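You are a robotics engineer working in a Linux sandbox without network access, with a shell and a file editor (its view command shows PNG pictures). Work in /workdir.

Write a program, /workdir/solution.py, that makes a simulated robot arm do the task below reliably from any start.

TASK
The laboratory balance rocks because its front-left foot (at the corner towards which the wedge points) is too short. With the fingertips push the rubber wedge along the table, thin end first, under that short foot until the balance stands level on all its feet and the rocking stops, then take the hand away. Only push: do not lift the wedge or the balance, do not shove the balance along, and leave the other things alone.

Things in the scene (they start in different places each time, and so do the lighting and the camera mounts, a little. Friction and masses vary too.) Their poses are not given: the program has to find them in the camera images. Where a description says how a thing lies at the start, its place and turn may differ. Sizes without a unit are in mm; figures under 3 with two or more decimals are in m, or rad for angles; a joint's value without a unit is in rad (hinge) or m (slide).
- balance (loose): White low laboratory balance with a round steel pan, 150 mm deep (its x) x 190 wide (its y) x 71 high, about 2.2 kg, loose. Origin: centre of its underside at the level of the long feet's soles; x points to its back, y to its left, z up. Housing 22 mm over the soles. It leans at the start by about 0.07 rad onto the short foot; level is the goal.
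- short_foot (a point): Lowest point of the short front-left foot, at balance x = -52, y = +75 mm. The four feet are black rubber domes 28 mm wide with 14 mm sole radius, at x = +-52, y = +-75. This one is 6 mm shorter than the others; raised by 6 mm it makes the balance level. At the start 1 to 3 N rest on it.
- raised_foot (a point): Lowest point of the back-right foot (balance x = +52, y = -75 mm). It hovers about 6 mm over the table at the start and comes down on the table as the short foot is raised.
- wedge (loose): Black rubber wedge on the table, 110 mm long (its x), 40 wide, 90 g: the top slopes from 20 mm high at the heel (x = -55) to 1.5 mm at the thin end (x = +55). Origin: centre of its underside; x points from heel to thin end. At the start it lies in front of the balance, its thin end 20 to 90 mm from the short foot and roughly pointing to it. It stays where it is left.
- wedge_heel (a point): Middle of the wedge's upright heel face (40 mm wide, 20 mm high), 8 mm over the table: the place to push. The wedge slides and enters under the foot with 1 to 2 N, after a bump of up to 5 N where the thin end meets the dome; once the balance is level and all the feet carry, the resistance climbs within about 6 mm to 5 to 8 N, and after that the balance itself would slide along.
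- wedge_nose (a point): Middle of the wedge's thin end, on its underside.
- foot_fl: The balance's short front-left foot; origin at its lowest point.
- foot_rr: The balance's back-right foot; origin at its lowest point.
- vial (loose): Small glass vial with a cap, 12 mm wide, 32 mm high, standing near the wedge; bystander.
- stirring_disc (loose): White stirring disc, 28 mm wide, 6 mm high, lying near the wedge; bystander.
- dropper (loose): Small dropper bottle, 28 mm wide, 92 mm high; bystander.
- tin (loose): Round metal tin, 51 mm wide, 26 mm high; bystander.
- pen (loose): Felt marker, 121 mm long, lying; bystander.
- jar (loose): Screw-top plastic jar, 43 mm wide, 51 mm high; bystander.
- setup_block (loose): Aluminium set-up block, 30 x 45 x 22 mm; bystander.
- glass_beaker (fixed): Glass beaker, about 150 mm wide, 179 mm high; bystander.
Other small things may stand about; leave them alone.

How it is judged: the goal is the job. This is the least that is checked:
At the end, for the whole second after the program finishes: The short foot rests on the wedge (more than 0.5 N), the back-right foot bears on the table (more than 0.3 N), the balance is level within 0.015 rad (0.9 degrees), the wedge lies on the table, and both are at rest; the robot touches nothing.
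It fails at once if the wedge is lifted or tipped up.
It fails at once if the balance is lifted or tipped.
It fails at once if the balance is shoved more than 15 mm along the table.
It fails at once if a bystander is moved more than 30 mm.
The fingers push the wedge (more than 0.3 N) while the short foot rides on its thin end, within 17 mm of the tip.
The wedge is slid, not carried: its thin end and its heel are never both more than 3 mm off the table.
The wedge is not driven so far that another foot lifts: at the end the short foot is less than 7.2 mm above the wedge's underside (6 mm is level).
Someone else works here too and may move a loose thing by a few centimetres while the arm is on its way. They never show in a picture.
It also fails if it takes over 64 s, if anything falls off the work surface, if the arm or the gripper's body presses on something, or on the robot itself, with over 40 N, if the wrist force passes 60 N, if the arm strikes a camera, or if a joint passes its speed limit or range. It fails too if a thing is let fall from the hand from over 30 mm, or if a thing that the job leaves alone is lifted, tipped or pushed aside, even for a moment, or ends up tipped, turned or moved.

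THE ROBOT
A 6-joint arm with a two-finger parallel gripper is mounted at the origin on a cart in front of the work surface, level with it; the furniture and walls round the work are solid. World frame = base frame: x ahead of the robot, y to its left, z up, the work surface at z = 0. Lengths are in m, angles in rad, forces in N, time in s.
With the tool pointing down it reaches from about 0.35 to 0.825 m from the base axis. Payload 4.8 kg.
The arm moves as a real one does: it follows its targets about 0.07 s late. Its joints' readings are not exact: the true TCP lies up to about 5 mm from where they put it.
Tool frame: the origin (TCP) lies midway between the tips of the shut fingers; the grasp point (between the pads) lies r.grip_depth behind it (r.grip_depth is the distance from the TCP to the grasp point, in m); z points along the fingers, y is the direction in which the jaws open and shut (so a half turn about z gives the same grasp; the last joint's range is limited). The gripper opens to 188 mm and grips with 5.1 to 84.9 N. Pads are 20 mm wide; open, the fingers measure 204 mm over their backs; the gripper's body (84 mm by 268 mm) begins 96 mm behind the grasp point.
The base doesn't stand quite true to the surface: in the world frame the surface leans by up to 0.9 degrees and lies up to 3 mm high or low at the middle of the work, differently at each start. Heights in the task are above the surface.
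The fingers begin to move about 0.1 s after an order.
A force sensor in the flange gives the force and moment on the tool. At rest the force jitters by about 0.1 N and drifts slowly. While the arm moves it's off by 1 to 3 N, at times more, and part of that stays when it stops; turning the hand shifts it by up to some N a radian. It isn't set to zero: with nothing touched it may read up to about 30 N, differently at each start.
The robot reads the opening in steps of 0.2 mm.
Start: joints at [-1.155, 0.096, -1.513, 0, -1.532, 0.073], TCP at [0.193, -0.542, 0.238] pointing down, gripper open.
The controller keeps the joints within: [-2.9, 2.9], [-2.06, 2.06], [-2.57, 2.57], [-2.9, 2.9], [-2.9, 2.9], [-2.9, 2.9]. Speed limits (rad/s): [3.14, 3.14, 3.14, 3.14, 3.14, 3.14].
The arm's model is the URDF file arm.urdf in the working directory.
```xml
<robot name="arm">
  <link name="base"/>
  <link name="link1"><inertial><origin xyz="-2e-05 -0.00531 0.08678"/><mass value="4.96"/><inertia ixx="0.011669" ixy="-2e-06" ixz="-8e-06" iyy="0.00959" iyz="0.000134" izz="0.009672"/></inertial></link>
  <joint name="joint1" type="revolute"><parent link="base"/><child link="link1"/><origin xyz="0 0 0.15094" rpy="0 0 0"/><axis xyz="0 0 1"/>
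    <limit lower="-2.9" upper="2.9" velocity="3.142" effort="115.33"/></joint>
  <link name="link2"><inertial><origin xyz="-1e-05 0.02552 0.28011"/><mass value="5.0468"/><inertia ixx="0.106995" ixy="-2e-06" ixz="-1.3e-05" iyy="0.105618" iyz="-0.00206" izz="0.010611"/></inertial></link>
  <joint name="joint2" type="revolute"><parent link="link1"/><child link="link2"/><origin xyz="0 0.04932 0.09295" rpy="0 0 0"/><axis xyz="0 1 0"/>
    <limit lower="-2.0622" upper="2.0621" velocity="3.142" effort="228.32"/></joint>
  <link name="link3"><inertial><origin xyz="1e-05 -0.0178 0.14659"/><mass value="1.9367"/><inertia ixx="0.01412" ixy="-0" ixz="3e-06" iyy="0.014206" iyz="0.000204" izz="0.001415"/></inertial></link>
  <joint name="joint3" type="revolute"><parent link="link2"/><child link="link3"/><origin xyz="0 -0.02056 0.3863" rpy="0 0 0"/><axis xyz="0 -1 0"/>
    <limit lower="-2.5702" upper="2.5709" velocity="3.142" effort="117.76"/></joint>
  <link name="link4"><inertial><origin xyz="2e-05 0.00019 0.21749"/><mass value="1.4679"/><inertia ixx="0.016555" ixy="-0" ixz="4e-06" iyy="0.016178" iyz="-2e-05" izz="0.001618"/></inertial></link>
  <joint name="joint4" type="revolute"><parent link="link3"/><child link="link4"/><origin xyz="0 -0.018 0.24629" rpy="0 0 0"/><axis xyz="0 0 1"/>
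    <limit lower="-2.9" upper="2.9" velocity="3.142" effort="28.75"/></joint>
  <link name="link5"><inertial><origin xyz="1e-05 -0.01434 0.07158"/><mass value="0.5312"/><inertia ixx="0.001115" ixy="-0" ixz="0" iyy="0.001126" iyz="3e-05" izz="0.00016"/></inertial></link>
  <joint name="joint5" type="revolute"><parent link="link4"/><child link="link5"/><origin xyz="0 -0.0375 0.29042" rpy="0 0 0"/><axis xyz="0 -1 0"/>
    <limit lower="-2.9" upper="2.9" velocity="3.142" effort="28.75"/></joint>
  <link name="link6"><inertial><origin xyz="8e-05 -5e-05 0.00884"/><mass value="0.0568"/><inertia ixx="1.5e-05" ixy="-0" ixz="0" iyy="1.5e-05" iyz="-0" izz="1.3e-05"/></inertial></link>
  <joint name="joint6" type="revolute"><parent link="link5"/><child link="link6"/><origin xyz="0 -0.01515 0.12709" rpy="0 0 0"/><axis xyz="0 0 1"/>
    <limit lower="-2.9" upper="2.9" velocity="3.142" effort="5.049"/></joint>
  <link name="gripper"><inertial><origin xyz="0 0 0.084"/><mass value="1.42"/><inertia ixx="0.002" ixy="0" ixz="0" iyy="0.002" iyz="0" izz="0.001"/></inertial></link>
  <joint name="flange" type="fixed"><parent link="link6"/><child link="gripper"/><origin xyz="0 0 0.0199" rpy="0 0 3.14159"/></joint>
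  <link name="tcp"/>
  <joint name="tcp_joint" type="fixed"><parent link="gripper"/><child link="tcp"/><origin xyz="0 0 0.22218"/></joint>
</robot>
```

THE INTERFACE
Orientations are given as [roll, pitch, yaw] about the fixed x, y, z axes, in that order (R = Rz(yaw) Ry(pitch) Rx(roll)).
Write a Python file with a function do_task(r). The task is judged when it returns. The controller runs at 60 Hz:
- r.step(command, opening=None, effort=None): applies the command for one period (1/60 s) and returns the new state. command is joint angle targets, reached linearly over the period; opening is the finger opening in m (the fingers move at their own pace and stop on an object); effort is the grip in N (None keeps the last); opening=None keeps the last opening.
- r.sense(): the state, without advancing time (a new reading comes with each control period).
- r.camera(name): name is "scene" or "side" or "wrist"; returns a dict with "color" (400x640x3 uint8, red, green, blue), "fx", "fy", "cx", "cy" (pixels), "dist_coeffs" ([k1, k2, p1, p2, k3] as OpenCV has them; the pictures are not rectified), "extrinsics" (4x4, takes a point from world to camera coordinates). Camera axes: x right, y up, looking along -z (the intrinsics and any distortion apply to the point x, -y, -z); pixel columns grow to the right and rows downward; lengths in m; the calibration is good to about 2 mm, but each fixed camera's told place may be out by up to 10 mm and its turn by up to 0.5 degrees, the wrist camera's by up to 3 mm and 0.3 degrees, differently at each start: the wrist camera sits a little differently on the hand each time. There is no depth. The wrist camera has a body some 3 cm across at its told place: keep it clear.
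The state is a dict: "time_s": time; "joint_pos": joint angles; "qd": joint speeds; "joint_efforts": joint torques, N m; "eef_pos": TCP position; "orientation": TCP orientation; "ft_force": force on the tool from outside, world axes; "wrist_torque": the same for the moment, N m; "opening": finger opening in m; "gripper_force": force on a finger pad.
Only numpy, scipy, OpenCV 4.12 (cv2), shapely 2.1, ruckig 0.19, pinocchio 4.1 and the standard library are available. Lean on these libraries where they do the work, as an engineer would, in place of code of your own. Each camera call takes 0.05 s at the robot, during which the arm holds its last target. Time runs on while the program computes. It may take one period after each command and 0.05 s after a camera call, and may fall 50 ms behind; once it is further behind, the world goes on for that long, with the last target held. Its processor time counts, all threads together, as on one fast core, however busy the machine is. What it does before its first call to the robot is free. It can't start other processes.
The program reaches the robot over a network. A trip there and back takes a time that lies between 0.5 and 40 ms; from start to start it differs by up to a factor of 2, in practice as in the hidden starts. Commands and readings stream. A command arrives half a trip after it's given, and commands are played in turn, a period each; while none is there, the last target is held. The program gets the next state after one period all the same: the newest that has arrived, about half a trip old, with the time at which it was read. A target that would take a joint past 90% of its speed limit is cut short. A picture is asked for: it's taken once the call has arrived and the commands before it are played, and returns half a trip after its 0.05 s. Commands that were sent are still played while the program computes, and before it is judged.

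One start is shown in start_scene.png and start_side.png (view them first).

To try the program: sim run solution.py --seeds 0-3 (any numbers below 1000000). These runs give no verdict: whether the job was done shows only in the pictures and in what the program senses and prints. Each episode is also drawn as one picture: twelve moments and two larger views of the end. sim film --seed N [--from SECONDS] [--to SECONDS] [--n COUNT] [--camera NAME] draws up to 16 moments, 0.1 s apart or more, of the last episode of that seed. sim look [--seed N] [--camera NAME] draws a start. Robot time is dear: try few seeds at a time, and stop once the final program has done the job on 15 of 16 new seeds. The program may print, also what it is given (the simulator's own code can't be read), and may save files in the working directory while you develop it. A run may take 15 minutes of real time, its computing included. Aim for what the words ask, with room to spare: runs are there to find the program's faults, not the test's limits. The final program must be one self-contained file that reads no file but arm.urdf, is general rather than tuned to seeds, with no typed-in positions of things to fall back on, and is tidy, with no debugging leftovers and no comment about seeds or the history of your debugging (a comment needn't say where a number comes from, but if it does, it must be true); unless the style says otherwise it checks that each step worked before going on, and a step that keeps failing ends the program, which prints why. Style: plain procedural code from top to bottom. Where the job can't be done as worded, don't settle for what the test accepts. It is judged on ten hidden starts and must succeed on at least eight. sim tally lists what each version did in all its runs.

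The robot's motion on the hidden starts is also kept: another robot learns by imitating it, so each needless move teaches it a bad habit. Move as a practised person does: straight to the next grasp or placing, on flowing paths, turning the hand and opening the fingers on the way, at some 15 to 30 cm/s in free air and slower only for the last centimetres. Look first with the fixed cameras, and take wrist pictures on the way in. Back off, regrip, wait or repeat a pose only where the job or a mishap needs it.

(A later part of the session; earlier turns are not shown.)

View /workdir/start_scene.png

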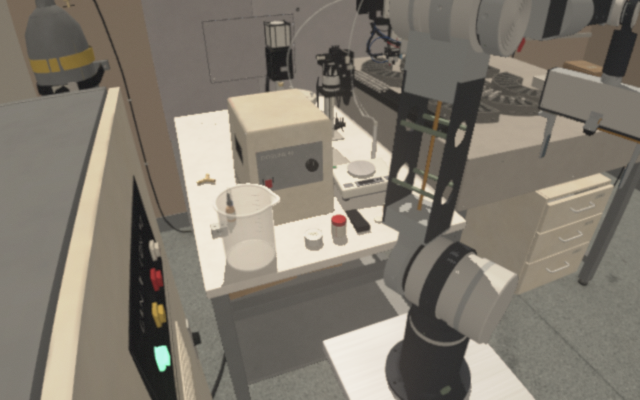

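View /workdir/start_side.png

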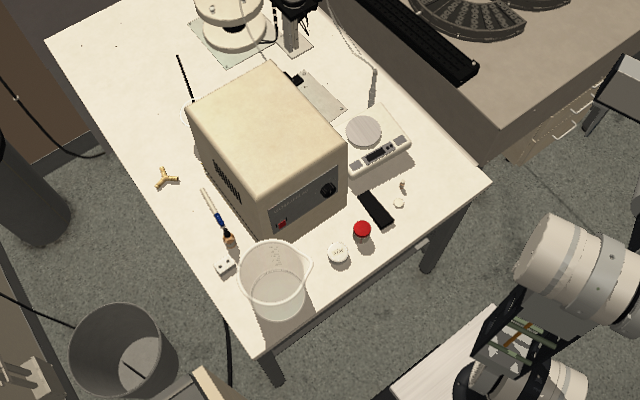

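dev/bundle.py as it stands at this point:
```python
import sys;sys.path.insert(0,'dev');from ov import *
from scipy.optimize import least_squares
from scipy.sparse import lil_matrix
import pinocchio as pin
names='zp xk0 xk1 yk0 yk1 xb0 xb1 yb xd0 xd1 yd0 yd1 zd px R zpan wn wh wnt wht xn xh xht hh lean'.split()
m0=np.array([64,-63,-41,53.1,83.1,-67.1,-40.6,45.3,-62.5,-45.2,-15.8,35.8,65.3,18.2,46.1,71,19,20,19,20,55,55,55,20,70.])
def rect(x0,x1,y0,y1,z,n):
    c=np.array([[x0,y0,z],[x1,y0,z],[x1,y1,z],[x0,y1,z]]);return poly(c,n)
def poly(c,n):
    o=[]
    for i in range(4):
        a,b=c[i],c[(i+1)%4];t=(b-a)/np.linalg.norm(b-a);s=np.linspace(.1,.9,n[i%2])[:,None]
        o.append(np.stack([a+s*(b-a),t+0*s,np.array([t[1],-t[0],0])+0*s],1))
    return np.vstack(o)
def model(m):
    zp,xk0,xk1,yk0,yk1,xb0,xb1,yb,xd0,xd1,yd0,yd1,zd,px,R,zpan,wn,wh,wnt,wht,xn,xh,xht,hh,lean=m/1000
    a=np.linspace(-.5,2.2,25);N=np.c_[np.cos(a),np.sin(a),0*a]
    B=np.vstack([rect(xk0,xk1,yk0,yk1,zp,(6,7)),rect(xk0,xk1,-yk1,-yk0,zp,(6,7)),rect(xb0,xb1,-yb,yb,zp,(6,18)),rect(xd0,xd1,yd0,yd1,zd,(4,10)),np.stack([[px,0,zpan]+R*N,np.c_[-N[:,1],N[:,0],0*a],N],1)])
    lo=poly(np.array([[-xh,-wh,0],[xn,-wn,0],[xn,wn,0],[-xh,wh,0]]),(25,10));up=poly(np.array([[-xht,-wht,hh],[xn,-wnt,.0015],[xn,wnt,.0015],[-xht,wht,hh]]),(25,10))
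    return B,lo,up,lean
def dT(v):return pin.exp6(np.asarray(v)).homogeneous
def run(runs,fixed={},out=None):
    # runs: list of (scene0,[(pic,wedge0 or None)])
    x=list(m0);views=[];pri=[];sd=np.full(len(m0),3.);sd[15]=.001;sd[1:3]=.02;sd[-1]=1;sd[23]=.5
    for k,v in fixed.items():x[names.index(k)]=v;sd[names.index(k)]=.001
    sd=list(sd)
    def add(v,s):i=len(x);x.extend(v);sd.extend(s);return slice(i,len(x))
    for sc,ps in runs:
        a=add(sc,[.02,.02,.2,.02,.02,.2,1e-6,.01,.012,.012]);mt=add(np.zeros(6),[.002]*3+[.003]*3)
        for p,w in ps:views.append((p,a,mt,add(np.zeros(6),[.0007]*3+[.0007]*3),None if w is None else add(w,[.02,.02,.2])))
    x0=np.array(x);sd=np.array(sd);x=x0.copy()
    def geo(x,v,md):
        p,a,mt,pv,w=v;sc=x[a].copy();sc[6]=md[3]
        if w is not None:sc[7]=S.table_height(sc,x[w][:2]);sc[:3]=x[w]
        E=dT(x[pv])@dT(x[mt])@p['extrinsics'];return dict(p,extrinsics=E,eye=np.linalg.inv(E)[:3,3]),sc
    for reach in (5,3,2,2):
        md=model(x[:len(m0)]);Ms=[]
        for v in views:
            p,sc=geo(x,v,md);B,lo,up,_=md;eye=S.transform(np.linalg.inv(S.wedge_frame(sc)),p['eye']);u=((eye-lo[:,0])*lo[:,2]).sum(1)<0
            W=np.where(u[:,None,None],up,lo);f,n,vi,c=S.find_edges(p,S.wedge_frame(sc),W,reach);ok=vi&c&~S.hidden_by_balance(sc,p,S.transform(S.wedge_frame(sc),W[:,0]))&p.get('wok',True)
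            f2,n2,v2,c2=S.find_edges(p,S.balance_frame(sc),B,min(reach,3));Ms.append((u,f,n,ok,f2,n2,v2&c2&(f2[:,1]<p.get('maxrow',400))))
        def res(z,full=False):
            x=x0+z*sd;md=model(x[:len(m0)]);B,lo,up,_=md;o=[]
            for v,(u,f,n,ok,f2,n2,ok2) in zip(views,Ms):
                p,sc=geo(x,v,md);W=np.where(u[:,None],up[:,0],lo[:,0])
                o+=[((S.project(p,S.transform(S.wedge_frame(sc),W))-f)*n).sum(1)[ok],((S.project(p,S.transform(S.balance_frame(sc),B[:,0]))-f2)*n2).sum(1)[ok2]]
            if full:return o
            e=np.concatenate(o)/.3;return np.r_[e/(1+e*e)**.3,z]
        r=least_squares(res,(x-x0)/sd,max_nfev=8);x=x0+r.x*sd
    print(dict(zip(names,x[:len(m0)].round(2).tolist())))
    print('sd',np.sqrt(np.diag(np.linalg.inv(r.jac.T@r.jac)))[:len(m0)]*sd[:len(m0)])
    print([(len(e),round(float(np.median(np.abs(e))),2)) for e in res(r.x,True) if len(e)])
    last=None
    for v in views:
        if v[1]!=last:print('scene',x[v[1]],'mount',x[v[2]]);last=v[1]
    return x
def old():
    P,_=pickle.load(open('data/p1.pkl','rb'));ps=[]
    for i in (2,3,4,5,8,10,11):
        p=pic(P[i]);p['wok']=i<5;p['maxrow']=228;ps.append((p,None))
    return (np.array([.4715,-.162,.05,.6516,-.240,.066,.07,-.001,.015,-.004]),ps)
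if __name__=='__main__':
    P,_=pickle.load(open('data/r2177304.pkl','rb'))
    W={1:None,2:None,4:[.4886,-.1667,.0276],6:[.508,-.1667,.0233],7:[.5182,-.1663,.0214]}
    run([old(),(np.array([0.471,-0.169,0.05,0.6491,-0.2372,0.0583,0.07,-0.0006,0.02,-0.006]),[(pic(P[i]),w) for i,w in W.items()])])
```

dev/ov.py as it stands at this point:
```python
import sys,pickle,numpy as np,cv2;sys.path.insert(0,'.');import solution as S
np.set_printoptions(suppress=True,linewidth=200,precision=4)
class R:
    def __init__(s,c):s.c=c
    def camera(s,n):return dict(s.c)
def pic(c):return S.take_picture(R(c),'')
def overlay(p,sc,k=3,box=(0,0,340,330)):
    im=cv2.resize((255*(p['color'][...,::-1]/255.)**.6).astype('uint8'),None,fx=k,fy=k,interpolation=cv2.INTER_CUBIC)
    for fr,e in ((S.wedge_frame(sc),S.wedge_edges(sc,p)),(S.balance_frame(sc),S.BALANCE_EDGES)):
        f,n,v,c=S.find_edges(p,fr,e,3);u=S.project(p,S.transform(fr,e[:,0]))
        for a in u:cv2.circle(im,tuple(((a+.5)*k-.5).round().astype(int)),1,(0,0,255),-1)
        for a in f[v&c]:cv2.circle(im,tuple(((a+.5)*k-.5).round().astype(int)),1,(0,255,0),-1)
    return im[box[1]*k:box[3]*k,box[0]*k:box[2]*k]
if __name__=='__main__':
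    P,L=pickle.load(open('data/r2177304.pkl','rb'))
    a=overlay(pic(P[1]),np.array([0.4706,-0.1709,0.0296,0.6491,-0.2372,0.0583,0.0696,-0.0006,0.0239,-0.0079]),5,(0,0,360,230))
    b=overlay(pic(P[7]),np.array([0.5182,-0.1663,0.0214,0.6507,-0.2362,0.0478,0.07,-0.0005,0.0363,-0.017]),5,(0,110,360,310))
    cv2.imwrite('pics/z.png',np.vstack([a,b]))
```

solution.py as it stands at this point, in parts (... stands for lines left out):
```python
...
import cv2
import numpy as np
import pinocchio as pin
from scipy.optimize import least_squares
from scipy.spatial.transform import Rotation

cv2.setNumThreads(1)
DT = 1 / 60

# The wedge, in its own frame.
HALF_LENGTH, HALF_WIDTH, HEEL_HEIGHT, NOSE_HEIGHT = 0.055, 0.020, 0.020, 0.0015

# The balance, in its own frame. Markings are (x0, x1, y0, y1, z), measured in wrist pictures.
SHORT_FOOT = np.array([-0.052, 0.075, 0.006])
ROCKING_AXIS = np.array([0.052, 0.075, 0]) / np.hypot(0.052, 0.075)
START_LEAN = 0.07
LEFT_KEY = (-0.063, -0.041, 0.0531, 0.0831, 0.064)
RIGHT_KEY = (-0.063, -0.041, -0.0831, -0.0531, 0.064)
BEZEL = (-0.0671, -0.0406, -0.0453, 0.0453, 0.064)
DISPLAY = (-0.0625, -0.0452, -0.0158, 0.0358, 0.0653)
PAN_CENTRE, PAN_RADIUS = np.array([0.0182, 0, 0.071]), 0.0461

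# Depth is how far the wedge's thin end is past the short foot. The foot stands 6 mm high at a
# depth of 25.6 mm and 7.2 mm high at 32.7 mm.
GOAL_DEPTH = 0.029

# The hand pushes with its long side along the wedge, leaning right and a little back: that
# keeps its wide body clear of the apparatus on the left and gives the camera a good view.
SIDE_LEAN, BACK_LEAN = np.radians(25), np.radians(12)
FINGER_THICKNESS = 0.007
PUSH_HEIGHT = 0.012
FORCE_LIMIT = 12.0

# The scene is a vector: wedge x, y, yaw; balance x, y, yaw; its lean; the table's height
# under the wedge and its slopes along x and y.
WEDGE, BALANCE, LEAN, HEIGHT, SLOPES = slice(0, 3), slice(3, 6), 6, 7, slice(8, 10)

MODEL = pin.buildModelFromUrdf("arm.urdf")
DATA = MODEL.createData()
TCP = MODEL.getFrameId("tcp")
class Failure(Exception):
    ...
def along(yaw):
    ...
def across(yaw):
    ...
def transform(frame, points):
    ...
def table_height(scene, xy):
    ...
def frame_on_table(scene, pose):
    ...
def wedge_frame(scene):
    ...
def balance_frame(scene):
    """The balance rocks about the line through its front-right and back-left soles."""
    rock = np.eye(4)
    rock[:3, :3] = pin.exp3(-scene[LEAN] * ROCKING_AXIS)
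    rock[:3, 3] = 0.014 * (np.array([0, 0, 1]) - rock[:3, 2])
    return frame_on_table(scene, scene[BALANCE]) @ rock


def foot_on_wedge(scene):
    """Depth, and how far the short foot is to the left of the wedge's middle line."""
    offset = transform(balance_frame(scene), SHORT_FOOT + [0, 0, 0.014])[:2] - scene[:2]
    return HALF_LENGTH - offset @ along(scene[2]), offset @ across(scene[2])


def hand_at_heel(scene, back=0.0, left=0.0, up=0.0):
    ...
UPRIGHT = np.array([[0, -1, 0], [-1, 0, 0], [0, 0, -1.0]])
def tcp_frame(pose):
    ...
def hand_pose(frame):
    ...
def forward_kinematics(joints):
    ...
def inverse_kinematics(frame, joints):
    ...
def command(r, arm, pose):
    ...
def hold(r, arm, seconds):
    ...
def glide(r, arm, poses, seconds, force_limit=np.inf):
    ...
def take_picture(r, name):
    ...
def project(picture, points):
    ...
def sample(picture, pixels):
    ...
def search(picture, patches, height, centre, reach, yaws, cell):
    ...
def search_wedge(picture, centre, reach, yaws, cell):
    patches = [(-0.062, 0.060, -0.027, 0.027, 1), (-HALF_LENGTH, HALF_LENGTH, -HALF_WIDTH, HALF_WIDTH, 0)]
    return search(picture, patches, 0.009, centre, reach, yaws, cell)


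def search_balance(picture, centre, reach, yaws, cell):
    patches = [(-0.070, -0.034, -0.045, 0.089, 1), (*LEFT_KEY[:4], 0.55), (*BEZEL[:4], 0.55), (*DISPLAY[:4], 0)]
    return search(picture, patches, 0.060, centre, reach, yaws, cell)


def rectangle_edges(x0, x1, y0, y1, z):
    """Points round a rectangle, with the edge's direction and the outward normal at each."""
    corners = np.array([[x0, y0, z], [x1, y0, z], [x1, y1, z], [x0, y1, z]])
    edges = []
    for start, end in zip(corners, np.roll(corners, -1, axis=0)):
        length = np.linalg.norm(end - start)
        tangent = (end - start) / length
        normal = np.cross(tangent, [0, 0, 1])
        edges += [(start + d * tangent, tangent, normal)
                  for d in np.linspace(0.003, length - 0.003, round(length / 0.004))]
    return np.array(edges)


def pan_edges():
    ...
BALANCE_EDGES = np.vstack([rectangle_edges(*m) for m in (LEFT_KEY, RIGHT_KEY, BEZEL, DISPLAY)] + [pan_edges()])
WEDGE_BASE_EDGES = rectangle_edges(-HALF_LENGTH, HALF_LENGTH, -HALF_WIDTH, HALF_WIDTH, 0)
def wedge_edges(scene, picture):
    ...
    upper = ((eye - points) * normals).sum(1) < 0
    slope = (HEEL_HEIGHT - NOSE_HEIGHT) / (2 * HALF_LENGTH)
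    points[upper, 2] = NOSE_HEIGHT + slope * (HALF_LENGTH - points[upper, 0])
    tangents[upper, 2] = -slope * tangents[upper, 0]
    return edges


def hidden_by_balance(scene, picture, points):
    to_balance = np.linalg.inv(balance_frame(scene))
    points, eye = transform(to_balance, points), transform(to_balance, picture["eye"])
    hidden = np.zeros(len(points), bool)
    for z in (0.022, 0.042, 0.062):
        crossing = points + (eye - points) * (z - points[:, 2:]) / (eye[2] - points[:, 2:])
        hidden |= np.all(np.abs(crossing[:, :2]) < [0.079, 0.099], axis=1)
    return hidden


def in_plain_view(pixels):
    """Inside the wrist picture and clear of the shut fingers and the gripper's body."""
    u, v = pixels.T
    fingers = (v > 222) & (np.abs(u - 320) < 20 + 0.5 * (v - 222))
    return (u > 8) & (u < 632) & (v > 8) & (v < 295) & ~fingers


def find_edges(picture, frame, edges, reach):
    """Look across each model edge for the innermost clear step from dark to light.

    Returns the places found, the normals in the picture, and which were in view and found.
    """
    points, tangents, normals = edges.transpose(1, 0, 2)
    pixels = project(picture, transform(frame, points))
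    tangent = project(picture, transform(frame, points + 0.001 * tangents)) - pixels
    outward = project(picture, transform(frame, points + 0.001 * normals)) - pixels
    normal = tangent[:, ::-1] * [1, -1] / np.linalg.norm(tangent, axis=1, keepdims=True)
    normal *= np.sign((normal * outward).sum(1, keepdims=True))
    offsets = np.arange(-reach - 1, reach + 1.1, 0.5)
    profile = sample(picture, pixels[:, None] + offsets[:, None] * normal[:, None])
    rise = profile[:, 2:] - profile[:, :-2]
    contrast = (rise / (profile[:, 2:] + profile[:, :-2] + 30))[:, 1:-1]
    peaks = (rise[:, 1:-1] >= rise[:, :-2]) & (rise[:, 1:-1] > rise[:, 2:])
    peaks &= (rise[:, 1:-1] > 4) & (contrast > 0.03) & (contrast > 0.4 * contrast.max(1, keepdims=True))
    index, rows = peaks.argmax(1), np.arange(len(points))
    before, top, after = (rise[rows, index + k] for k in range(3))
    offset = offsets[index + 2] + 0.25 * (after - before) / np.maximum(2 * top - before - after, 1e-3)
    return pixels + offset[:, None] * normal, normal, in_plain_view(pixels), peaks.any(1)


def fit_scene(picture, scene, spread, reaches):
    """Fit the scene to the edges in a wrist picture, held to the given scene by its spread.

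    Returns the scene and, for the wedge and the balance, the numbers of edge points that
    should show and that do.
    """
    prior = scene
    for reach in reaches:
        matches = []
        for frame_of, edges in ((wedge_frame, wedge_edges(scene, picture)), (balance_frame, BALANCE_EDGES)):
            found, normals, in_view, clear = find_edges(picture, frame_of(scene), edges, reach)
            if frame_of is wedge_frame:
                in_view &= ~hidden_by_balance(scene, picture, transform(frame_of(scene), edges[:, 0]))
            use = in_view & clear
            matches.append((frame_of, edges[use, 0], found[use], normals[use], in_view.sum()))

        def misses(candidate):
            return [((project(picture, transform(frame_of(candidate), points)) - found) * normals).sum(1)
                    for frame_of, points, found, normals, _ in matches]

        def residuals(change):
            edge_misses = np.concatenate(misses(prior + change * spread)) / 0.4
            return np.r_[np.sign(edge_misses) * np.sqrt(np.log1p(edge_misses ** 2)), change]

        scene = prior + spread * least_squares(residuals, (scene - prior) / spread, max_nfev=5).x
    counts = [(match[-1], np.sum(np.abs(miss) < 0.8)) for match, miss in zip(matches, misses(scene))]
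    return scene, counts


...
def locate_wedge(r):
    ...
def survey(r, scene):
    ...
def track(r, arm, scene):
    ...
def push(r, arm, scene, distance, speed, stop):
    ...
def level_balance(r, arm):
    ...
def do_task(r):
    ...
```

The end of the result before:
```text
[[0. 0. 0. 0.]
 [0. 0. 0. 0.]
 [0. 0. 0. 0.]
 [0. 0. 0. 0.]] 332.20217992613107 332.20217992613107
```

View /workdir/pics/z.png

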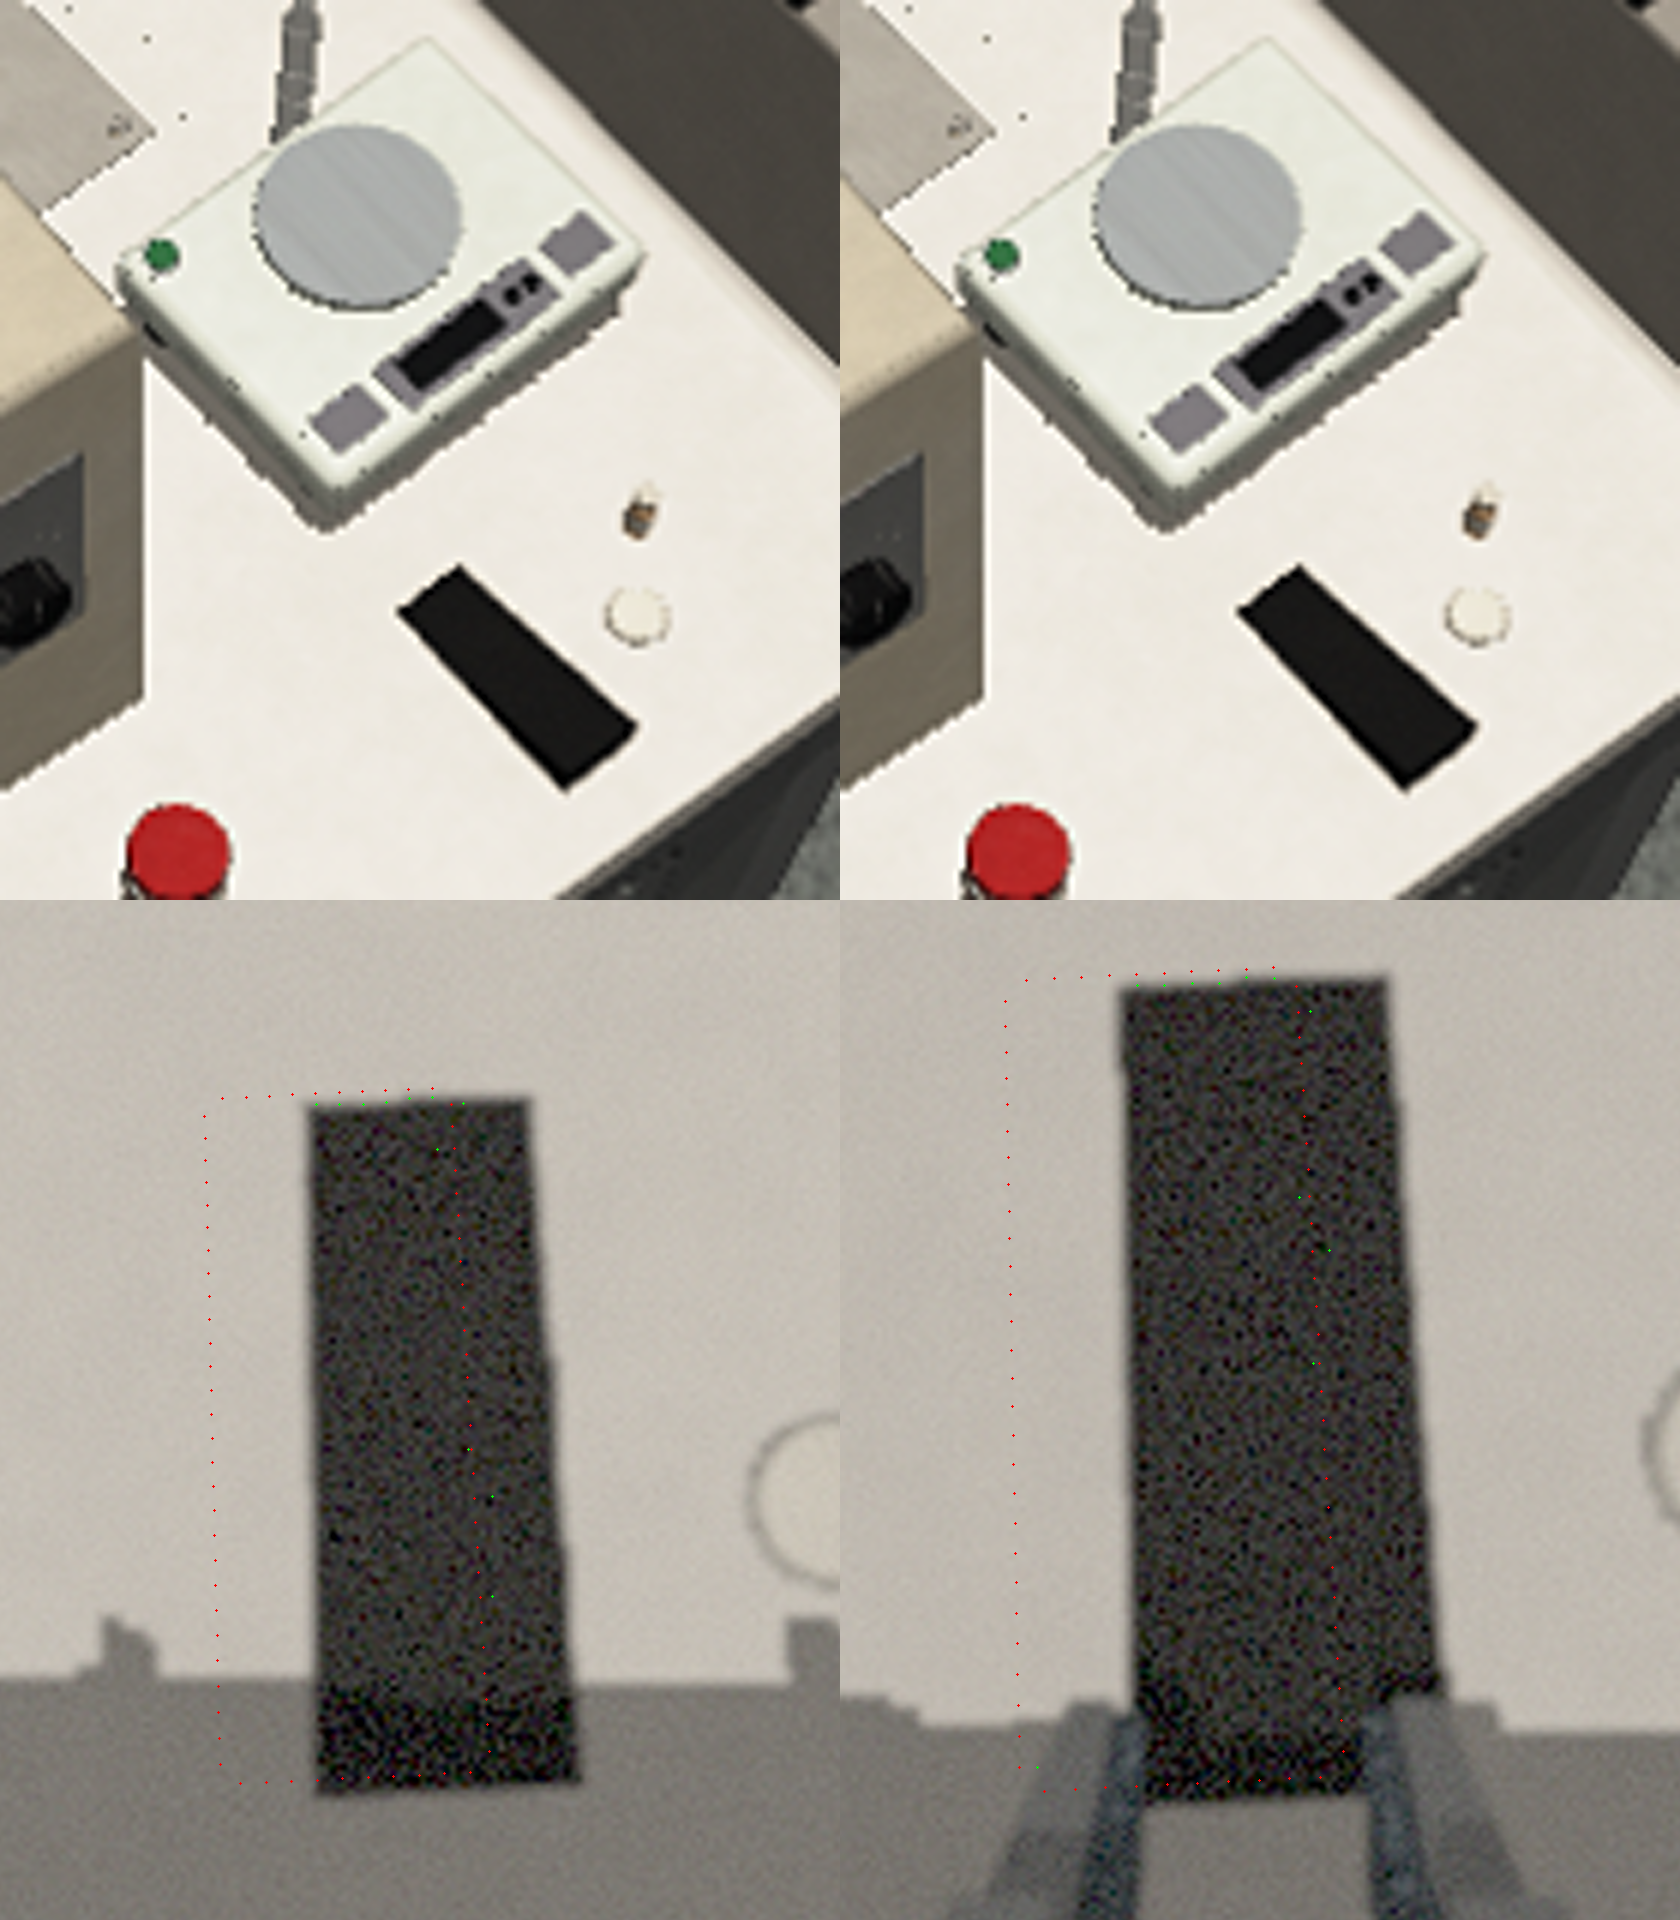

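```bash
cd /workdir; sed -i 's/\[.4715,-.162,.05,.6516,-.240,.066,.07,-.001,.015,-.004\]/[.470,-.1745,.05,.6516,-.240,.066,.07,-.001,.015,-.004]/; s/71,19,20,19,20,55/71,18,20,18,20,55/' dev/bundle.py; sed -i 's/sd\[23\]=.5/sd[23]=.5;sd[20]=.01/' dev/bundle.py; sed -i 's/(rise\[:, 1:-1\] > 4)/(rise[:, 1:-1] > 6)/' solution.py; python3 dev/bundle.py
```

```text
{'zp': 63.35, 'xk0': -63.01, 'xk1': -40.99, 'yk0': 53.02, 'yk1': 83.05, 'xb0': -67.03, 'xb1': -40.58, 'yb': 45.32, 'xd0': -62.66, 'xd1': -45.22, 'yd0': -15.8, 'yd1': 35.67, 'zd': 65.15, 'px': 17.74, 'R': 46.02, 'zpan': 71.0, 'wn': 18.03, 'wh': 19.43, 'wnt': 18.12, 'wht': 19.49, 'xn': 55.0, 'xh': 54.63, 'xht': 54.69, 'hh': 20.11, 'lean': 71.16}
sd [0.2561 0.0195 0.0195 0.1205 0.1841 0.0481 0.0478 0.1054 0.0629 0.0592 0.0703 0.0983 0.2673 0.2015 0.1293 0.001  0.1656 0.3615 0.079  0.0969 0.01   0.3032 0.2888 0.3451 0.9662]
[(70, 0.1), (128, 0.08), (55, 0.08), (120, 0.08), (58, 0.11), (133, 0.09), (144, 0.16), (71, 0.18), (149, 0.09), (70, 0.16), (137, 0.21), (59, 0.16), (16, 0.38), (59, 0.09), (37, 0.22), (59, 0.11), (48, 0.24), (59, 0.15), (58, 0.3)]
scene [ 0.4732 -0.1703  0.0445  0.6526 -0.2351  0.0654  0.07    0.0015  0.0182 -0.0034] mount [ 0.0035 -0.0039 -0.0005  0.0011 -0.0008 -0.0016]
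scene [ 0.4705 -0.1694  0.0443  0.6492 -0.2361  0.0591  0.07    0.0013  0.022  -0.0052] mount [ 0.0003  0.      0.0002  0.0011 -0.0007 -0.0004]
```

```bash
cd /workdir; python3 - <<'E'
s=open('dev/bundle.py').read()
s=s.replace("hh lean'.split()","hh lean f k1 cx cy asp'.split()").replace("20,70.])","20,70.,0,0,0,0,0])").replace("hh,lean=m/1000","hh,lean=m[:25]/1000").replace("sd[-1]=1;","sd[24]=1;sd[25:]=10,20,2,2,5;")
s=s.replace("return dict(p,extrinsics=E,","return dict(p,fx=p['fx']*(1+x[25]/1e3),fy=p['fy']*(1+x[25]/1e3+x[29]/1e3),cx=p['cx']+x[27],cy=p['cy']+x[28],dist_coeffs=p['dist_coeffs']+[x[26]/1e3,0,0,0,0],extrinsics=E,")
s=s.replace("    last=None\n","    last=None\n    print(np.array([x[v[3]] for v in views])*1e3)\n    cv2.imwrite('pics/z.png',np.vstack([overlay(*geo(x,views[i],md),8,b) for i,b in ((-5,(0,0,200,220)),)]))\n")
open('dev/bundle.py','w').write(s)
E
python3 dev/bundle.py
```

View /workdir/pics/z.png

```text
{'zp': 63.31, 'xk0': -63.01, 'xk1': -40.99, 'yk0': 52.88, 'yk1': 82.84, 'xb0': -67.03, 'xb1': -40.58, 'yb': 45.21, 'xd0': -62.68, 'xd1': -45.24, 'yd0': -15.76, 'yd1': 35.58, 'zd': 65.12, 'px': 17.65, 'R': 45.9, 'zpan': 71.0, 'wn': 17.91, 'wh': 19.43, 'wnt': 18.07, 'wht': 19.43, 'xn': 55.0, 'xh': 54.36, 'xht': 54.66, 'hh': 20.12, 'lean': 71.14, 'f': 4.78, 'k1': -0.74, 'cx': 2.17, 'cy': 1.47, 'asp': -2.32}
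sd [0.2671 0.0196 0.0196 0.1373 0.2094 0.0503 0.0502 0.1195 0.0633 0.0607 0.0718 0.1077 0.2741 0.2169 0.1421 0.001  0.1724 0.3682 0.0813 0.0985 0.01   0.4543 0.3241 0.3603 0.9644 4.6994 2.2363 0.9879
 1.0345 1.7096]
[(70, 0.11), (128, 0.09), (55, 0.08), (120, 0.08), (58, 0.11), (133, 0.09), (144, 0.15), (71, 0.21), (149, 0.09), (70, 0.18), (137, 0.18), (59, 0.14), (17, 0.12), (59, 0.07), (37, 0.19), (59, 0.1), (48, 0.24), (59, 0.15), (58, 0.3)]
[[ 0.3038 -0.0286 -0.0444 -0.0032 -0.0661 -0.5492]
 [ 0.1273 -0.2469  0.288   0.078   0.0342 -0.0126]
 [ 0.0241 -0.2413  0.7382 -0.071  -0.005   0.0262]
 [-0.3926 -0.3595  0.4722 -0.123   0.0512 -0.0358]
 [ 0.1456 -0.0397 -0.3786 -0.0009 -0.0015  0.2605]
 [ 0.4841  0.4962 -1.2405 -0.0637 -0.0874 -0.1211]
 [-0.3812  0.0517  0.0781  0.2965  0.1161  0.3491]
 [-0.2811  0.9461  0.0436  0.6547 -0.1589  0.0642]
 [-0.3755 -0.2126 -0.5749 -0.2706 -0.1335 -0.3495]
 [ 0.4681 -0.1236  0.3015 -0.1314  0.0831  0.0811]
 [ 0.0889 -0.3029  0.1066 -0.003  -0.0082  0.0779]
 [ 0.1365 -0.289   0.1551 -0.158   0.2116  0.1168]]
scene [ 0.4735 -0.1698  0.0457  0.6527 -0.2348  0.0651  0.07    0.0011  0.0184 -0.0054] mount [ 0.0025 -0.003  -0.0007  0.0021  0.0008 -0.0015]
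scene [ 0.472  -0.1698  0.042   0.6501 -0.2363  0.0569  0.07    0.0006  0.0216 -0.0055] mount [ 0.0003  0.0001  0.0003  0.0017 -0.0001 -0.0002]
```

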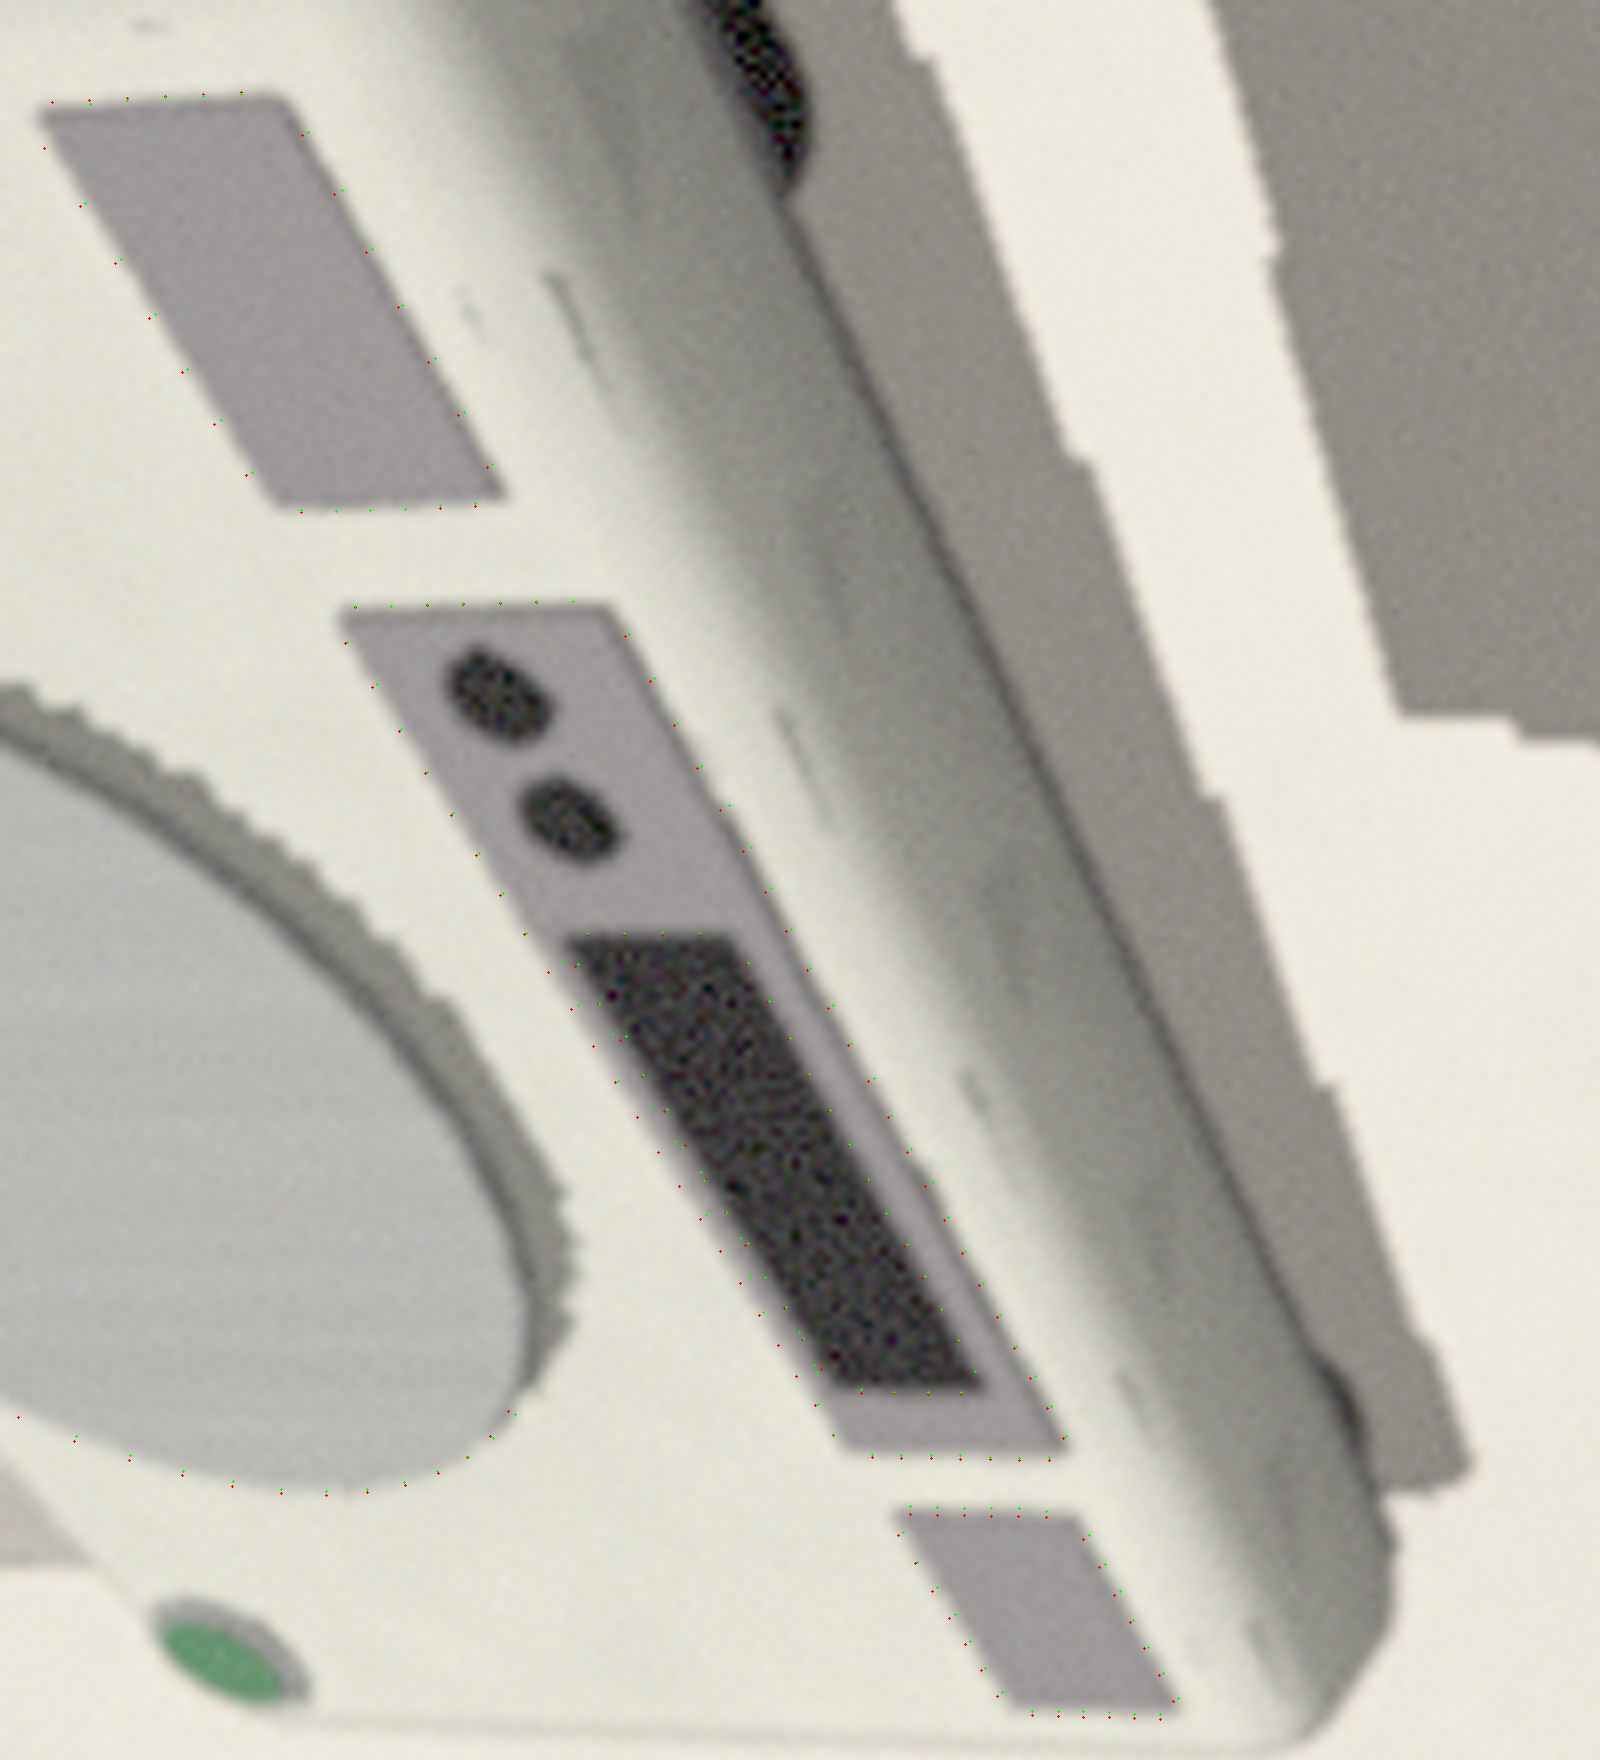

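```bash
cd /workdir; python3 - <<'E'
s=open('dev/bundle.py').read()
s=s.replace("f k1 cx cy asp'.split()","f k1 cx cy asp zb zlo fr'.split()").replace("70.,0,0,0,0,0])","70.,0,0,0,0,0,64.5,63,14])").replace("sd[25:]=10,20,2,2,5;","sd[25:30]=.001;sd[32]=.2;").replace("sd[1:3]=.02;","").replace("np.array([64,-63","np.array([63.6,-63")
s=s.replace("    a=np.linspace(-.5","    zb,zlo,fr=m[30:]/1000\n    a=np.linspace(-.5").replace("rect(xb0,xb1,-yb,yb,zp,(6,18))","rect(xb0,xb1,-yb,yb,zb,(6,18))")
s=s.replace("    lo=poly(","""    B=B[np.r_[:52+6,52+6:52+6+5,52+24:52+30,52+43:len(B)]]
    Bl=B.copy();z=B[:,0,2];Bl[:,0,2]=np.where(z==zd,zb,np.where(z==zpan,zpan,zlo));B=(B,Bl,fr)
    lo=poly(""")
s=s.replace("def dT(","""def bal(B,p,sc):
    up,lo,fr=B;eye=S.transform(np.linalg.inv(S.balance_frame(sc)),p['eye']);e=np.where((((eye-lo[:,0])*lo[:,2]).sum(1)<0)[:,None,None],up,lo)
    o=[e]
    for c in p.get('feet',[]):
        c=np.array(c);v=c-eye;v/=np.linalg.norm(v);a=np.array([-1,0,0.]);a-=v*(a@v);a/=np.linalg.norm(a);b=np.cross(v,a);t=np.linspace(-.3,.3,6)[:,None];N=a*np.cos(t)+b*np.sin(t)
        o.append(np.stack([c+fr*N,np.cross(v,N),N],1))
    return np.vstack(o)
def dT(""")
s=s.replace("S.balance_frame(sc),B,min","S.balance_frame(sc),bal(B,p,sc),min").replace("S.balance_frame(sc),B[:,0])","S.balance_frame(sc),bal(B,p,sc)[:,0])")
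s=s.replace("p['maxrow']=228;","p['maxrow']=228;p['feet']=[FR] if i==4 else [];").replace("def old():","FR=(-.052,-.075,.014);FL=(-.052,.075,.02)\ndef old():").replace("(pic(P[i]),w) for i,w in W","(dict(pic(P[i]),feet=[FR] if i==1 else [FL]),w) for i,w in W")
s=s.replace("""    cv2.imwrite('pics/z.png',np.vstack([overlay(*geo(x,views[i],md),8,b) for i,b in ((-5,(0,0,200,220)),)]))\n""","""    for v,e in zip(views,res(r.x,True)[1::2]):
        if v[0].get('feet'):print('feet',e[-6:])\n""")
open('dev/bundle.py','w').write(s)
E
python3 dev/bundle.py
```

```text
{'zp': 62.51, 'xk0': -63.27, 'xk1': -41.44, 'yk0': 53.15, 'yk1': 82.98, 'xb0': -67.35, 'xb1': -41.52, 'yb': 44.97, 'xd0': -62.69, 'xd1': -45.71, 'yd0': -15.69, 'yd1': 35.61, 'zd': 64.4, 'px': 17.11, 'R': 45.9, 'zpan': 71.0, 'wn': 17.71, 'wh': 19.49, 'wnt': 18.05, 'wht': 19.4, 'xn': 55.0, 'xh': 54.05, 'xht': 54.4, 'hh': 19.3, 'lean': 69.99, 'f': -0.0, 'k1': 0.0, 'cx': 0.0, 'cy': 0.0, 'asp': -0.0, 'zb': 63.44, 'zlo': 61.93, 'fr': 13.99}
sd [0.2011 0.2978 0.312  0.1165 0.1783 0.2995 0.3152 0.1016 0.3035 0.312  0.07   0.0968 0.2289 0.3891 0.1264 0.001  0.152  0.3614 0.0744 0.0902 0.01   0.2541 0.2757 0.343  0.9605 0.001  0.001  0.001
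 0.001  0.001  0.2313 0.2166 0.1921]
[(70, 0.12), (102, 0.09), (55, 0.1), (94, 0.09), (58, 0.11), (6, 0.08), (107, 0.11), (125, 0.15), (59, 0.13), (123, 0.09), (70, 0.11), (114, 0.11), (59, 0.11), (22, 0.1), (59, 0.08), (38, 0.11), (59, 0.11), (43, 0.16), (59, 0.17), (48, 0.18)]
[[ 0.5905 -0.0918  0.02    0.0427 -0.1696 -0.5437]
 [ 0.2138 -0.1611  0.2594 -0.0426  0.0389 -0.0342]
 [-0.1346 -0.229   0.7022 -0.0432  0.015  -0.1332]
 [-0.4664 -0.3202  0.3411 -0.0907  0.0064  0.1572]
 [ 0.1414 -0.0171 -0.1741  0.008  -0.0289  0.3635]
 [ 0.5149  0.4893 -1.4434  0.0234 -0.115  -0.122 ]
 [-0.4645 -0.1299  0.2587  0.1298  0.1966  0.2198]
 [ 0.0889  0.6376 -0.3434 -0.0302  0.113  -0.9768]
 [ 0.0694 -0.0343 -0.1453 -0.1657 -0.0862  0.3037]
 [-0.0285 -0.1124  0.0627 -0.1113  0.11    0.1622]
 [-0.0116 -0.2302  0.2948  0.1642 -0.1269  0.1816]
 [-0.0963 -0.2587  0.1643  0.1636 -0.0459  0.3001]]
feet [-0.2    -0.112  -0.0391  0.2746 -0.0006  0.029 ]
feet [ 0.4733  0.2386 -0.3998 -0.0187  0.0342  0.0116]
feet [ 0.149   0.0014 -0.0834 -0.1405 -0.1321 -0.2752]
feet [ 0.12    0.0347  0.1809  0.2628 -0.0069 -0.0561]
feet [ 0.2064 -0.0062  0.0553 -0.0157 -0.2593 -0.1904]
feet [ 0.2004  0.0453  0.2613  0.0383 -0.5533 -0.846 ]
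scene [ 0.4729 -0.1705  0.0448  0.6526 -0.2352  0.0654  0.07    0.003   0.0129 -0.0039] mount [ 0.0032 -0.0037 -0.0003  0.0005 -0.001  -0.0017]
scene [ 0.4694 -0.1716  0.0512  0.6493 -0.2359  0.0641  0.07    0.0035  0.009  -0.0049] mount [ 0.0002  0.      0.0003  0.0004 -0.0007 -0.0005]
```

```bash
cd /workdir; python3 - <<'E'
s=open('solution.py').read()
def between(a,b,new):
    global s
    i=s.index(a);j=s.index(b,i) if b else len(s);s=s[:i]+new+s[j:]
between("# The wedge, in its own frame.","# The hand pushes with",'''# The wedge, in its own frame; it is a little narrower at the thin end than at the heel.
HALF_LENGTH = 0.055
WEDGE_BASE = np.array([[-0.0545, -0.0195, 0], [0.055, -0.018, 0], [0.055, 0.018, 0], [-0.0545, 0.0195, 0]])
WEDGE_TOP = WEDGE_BASE + np.outer([0.020, 0.0015, 0.0015, 0.020], [0, 0, 1])

# The balance, in its own frame. The plates on its top are (x0, x1, y0, y1, z0, z1); they and
# the pan were measured in wrist pictures.
SOLE_RADIUS = 0.014
SHORT_SOLE_CENTRE = np.array([-0.052, 0.075, 0.006 + SOLE_RADIUS])
ROCKING_AXIS = np.array([0.052, 0.075, 0]) / np.hypot(0.052, 0.075)
START_LEAN = 0.07
LEFT_KEY = (-0.0633, -0.0414, 0.053, 0.083, 0.062, 0.0625)
RIGHT_KEY = (-0.0633, -0.0414, -0.083, -0.053, 0.062, 0.0625)
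BEZEL = (-0.0674, -0.0415, -0.045, 0.045, 0.062, 0.0635)
DISPLAY = (-0.0627, -0.0457, -0.0157, 0.0356, 0.0635, 0.0644)
PAN_CENTRE, PAN_RADIUS = np.array([0.0171, 0, 0.071]), 0.046

# Depth is how far the wedge's thin end is past the short foot's lowest point. By their shapes
# the two meet at the first depth, the foot is 6 mm up at the second and 7.2 mm at the third.
TOUCH_DEPTH, LEVEL_DEPTH, EXCESS_DEPTH = -0.0063, 0.0256, 0.0327

''')
s=s.replace("SHORT_FOOT + [0, 0, 0.014]","SHORT_SOLE_CENTRE").replace("= 0.014 * (np","= SOLE_RADIUS * (np").replace("PUSH_HEIGHT = 0.012","PUSH_HEIGHT = 0.0125")
s=s.replace("(-HALF_LENGTH, HALF_LENGTH, -HALF_WIDTH, HALF_WIDTH, 0)]","(-HALF_LENGTH, HALF_LENGTH, -0.019, 0.019, 0)]")
between("def rectangle_edges","def hidden_by_balance",'''def slab_edges(base, top):
    """Samples round a slab: for each, the point and direction of the lower and the upper edge."""
    edges = []
    for corner in range(4):
        sides = [(face[corner], face[(corner + 1) % 4] - face[corner]) for face in (base, top)]
        length = np.linalg.norm(sides[0][1])
        for share in np.linspace(0.003 / length, 1 - 0.003 / length, round(length / 0.004)):
            edges.append([(start + share * side, side / length) for start, side in sides])
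    return np.array(edges)


def balance_edges():
    plates = [slab_edges(*(np.array([[x0, y0, z], [x1, y0, z], [x1, y1, z], [x0, y1, z]]) for z in heights))
              for x0, x1, y0, y1, *heights in (LEFT_KEY, RIGHT_KEY, DISPLAY, BEZEL)]
    bezel_y = plates[-1][:, 0, 0, 1]
    plates[-1] = plates[-1][(bezel_y < DISPLAY[2] - 0.004) | (bezel_y > DISPLAY[3] + 0.004)]
    far_rim = [2 * [(PAN_CENTRE + PAN_RADIUS * np.r_[along(a), 0], np.r_[across(a), 0])]
               for a in np.linspace(-0.5, 2.2, 25)]
    return np.vstack([*plates, far_rim])


WEDGE_EDGES, BALANCE_EDGES = slab_edges(WEDGE_BASE, WEDGE_TOP), balance_edges()


def outline(picture, frame, edges):
    """A slab's side that faces the camera ends at its lower edge, the others at their upper."""
    eye = transform(np.linalg.inv(frame), picture["eye"])
    facing = np.cross(eye - edges[:, 0, 0], edges[:, 0, 1])[:, 2] > 0
    return np.where(facing[:, None, None], edges[:, 0], edges[:, 1]).transpose(1, 0, 2)


''')
between("def find_edges","    offsets = np.arange",'''def find_edges(picture, frame, points, tangents, reach):
    """Look across each model edge for the innermost clear step from dark to light.

    Returns the places found, the normals in the picture, and which were in view and found.
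    """
    pixels = project(picture, transform(frame, points))
    tangent = project(picture, transform(frame, points + 0.001 * tangents)) - pixels
    normal = tangent[:, ::-1] * [-1, 1] / np.linalg.norm(tangent, axis=1, keepdims=True)
''')
between("        for frame_of, edges in","        def misses",'''        for frame_of, edges in ((wedge_frame, WEDGE_EDGES), (balance_frame, BALANCE_EDGES)):
            frame = frame_of(scene)
            points, tangents = outline(picture, frame, edges)
            found, normals, in_view, clear = find_edges(picture, frame, points, tangents, reach)
            if frame_of is wedge_frame:
                in_view &= ~hidden_by_balance(scene, picture, transform(frame, points))
            use = in_view & clear
            matches.append((frame_of, points[use], found[use], normals[use], in_view.sum()))

''')
open('solution.py','w').write(s)
s=open('dev/ov.py').read()
s=s[:s.index("if __name__")].replace("S.wedge_edges(sc,p)","S.WEDGE_EDGES").replace("f,n,v,c=S.find_edges(p,fr,e,3);u=S.project(p,S.transform(fr,e[:,0]))","a,b=S.outline(p,fr,e);f,n,v,c=S.find_edges(p,fr,a,b,3);u=S.project(p,S.transform(fr,a))")
open('dev/ov.py','w').write(s)
E
cat > dev/e.py <<'E'
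import sys,time;sys.path.insert(0,'dev');from ov import *
P,L=pickle.load(open('data/r2177304.pkl','rb'))
sc=S.locate_wedge(R(P[0]));print(sc);t=time.time();sc,_=S.survey(R(P[1]),sc);print(time.time()-t)
mount=P[1]['extrinsics']@S.forward_kinematics(P[1]['s']['joint_pos']);prev=None
for i,c in enumerate(P[2:]):
    h=S.hand_pose(np.linalg.inv(c['extrinsics'])@mount)
    if prev is not None and c is not P[-1]:sc[:2]+=h[:2]-prev[:2]
    prev=h;d=S.foot_on_wedge(sc)[0];sc[6]=np.interp(d,[-0.0063,0,0.0256],[.07,.051,0])
    t=time.time();sc,n=S.fit_scene(pic(c),sc,np.array([0.005,0.005,0.05,0.002,0.002,0.01,.02 if d>-.012 else .001,0.001,0.001,0.001]),(7,3,2))
    print(round(c['s']['time_s'],1),np.ravel(n),sc,np.array(S.foot_on_wedge(sc)),round((h[:2]-sc[:2])@S.along(sc[2]),4),round(time.time()-t,3))
E
python3 dev/e.py
```

```text
[ 0.4654 -0.1586  0.0873  0.      0.      0.      0.07    0.      0.      0.    ]
survey [(np.int64(73), np.int64(69)), (np.int64(121), np.int64(120))] [ 0.4694 -0.1719  0.0562  0.6491 -0.237   0.0592  0.0692  0.0022  0.0105 -0.0077] [-0.0683 -0.0001]
0.11477208137512207
4.0 [60 57 17 17] [ 0.4696 -0.171   0.0545  0.6493 -0.2357  0.0565  0.0699  0.0027  0.0109 -0.0076] [-0.0685  0.0008] -0.0562 0.045
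4.5 [60 58 24 24] [ 0.4763 -0.1711  0.0355  0.65   -0.2356  0.0577  0.0698  0.0026  0.0115 -0.0074] [-0.0623  0.0035] -0.0543 0.044
4.9 [60 57 33 33] [ 0.4858 -0.1711  0.0323  0.6501 -0.2354  0.0648  0.0698  0.0029  0.012  -0.0072] [-0.0524  0.0039] -0.054 0.043
5.3 [60 58 41 41] [ 0.4958 -0.171   0.0313  0.6501 -0.2354  0.0688  0.0697  0.0031  0.0124 -0.0071] [-0.0421  0.004 ] -0.054 0.035
5.7 [61 58 42 42] [ 0.5061 -0.1705  0.0312  0.6505 -0.2352  0.0657  0.0699  0.003   0.0126 -0.0071] [-0.0324  0.0043] -0.0543 0.041
6.1 [61 57 48 47] [ 0.5161 -0.1705  0.0326  0.6503 -0.2353  0.0637  0.0699  0.0032  0.0128 -0.0068] [-0.0223  0.0044] -0.0543 0.043
6.5 [56 53 53 49] [ 0.526  -0.1705  0.0356  0.65   -0.2355  0.0617  0.07    0.0034  0.0131 -0.0069] [-0.0123  0.0045] -0.0542 0.041
7.2 [49 45 58 57] [ 0.5335 -0.171   0.0533  0.6501 -0.2354  0.0613  0.0644  0.0035  0.0133 -0.0069] [-0.005   0.0043] -0.0539 0.045
8.0 [42 37 66 58] [ 0.5472 -0.17    0.035   0.6502 -0.2358  0.0609  0.0307  0.0037  0.0134 -0.0069] [0.0086 0.0045] -0.0541 0.045
8.7 [38 34 68 60] [ 0.5564 -0.1694  0.0278  0.6504 -0.2361  0.0598  0.0143  0.004   0.0134 -0.0071] [0.0175 0.0041] -0.0541 0.04
10.0 [33 30 72 64] [ 0.5681 -0.1681  0.0319  0.6518 -0.2358  0.0454 -0.0039  0.0039  0.0132 -0.0075] [0.0267 0.0041] -0.0538 0.045
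10.6 [33 31 75 72] [ 0.5717 -0.1667  0.0512  0.6537 -0.2354  0.0267 -0.0054  0.0039  0.013  -0.0083] [0.027  0.0036] -0.0538 0.051
11.1 [33 28 79 73] [ 0.5748 -0.1661  0.0702  0.6551 -0.2352  0.0076 -0.0048  0.0041  0.0129 -0.0087] [0.0272 0.0037] -0.0538 0.048
12.4 [ 43  42 126 114] [ 0.5751 -0.1669  0.0747  0.655  -0.2354  0.0108 -0.0062  0.0035  0.0129 -0.009 ] [0.0277 0.0041] -0.0804 0.047
```

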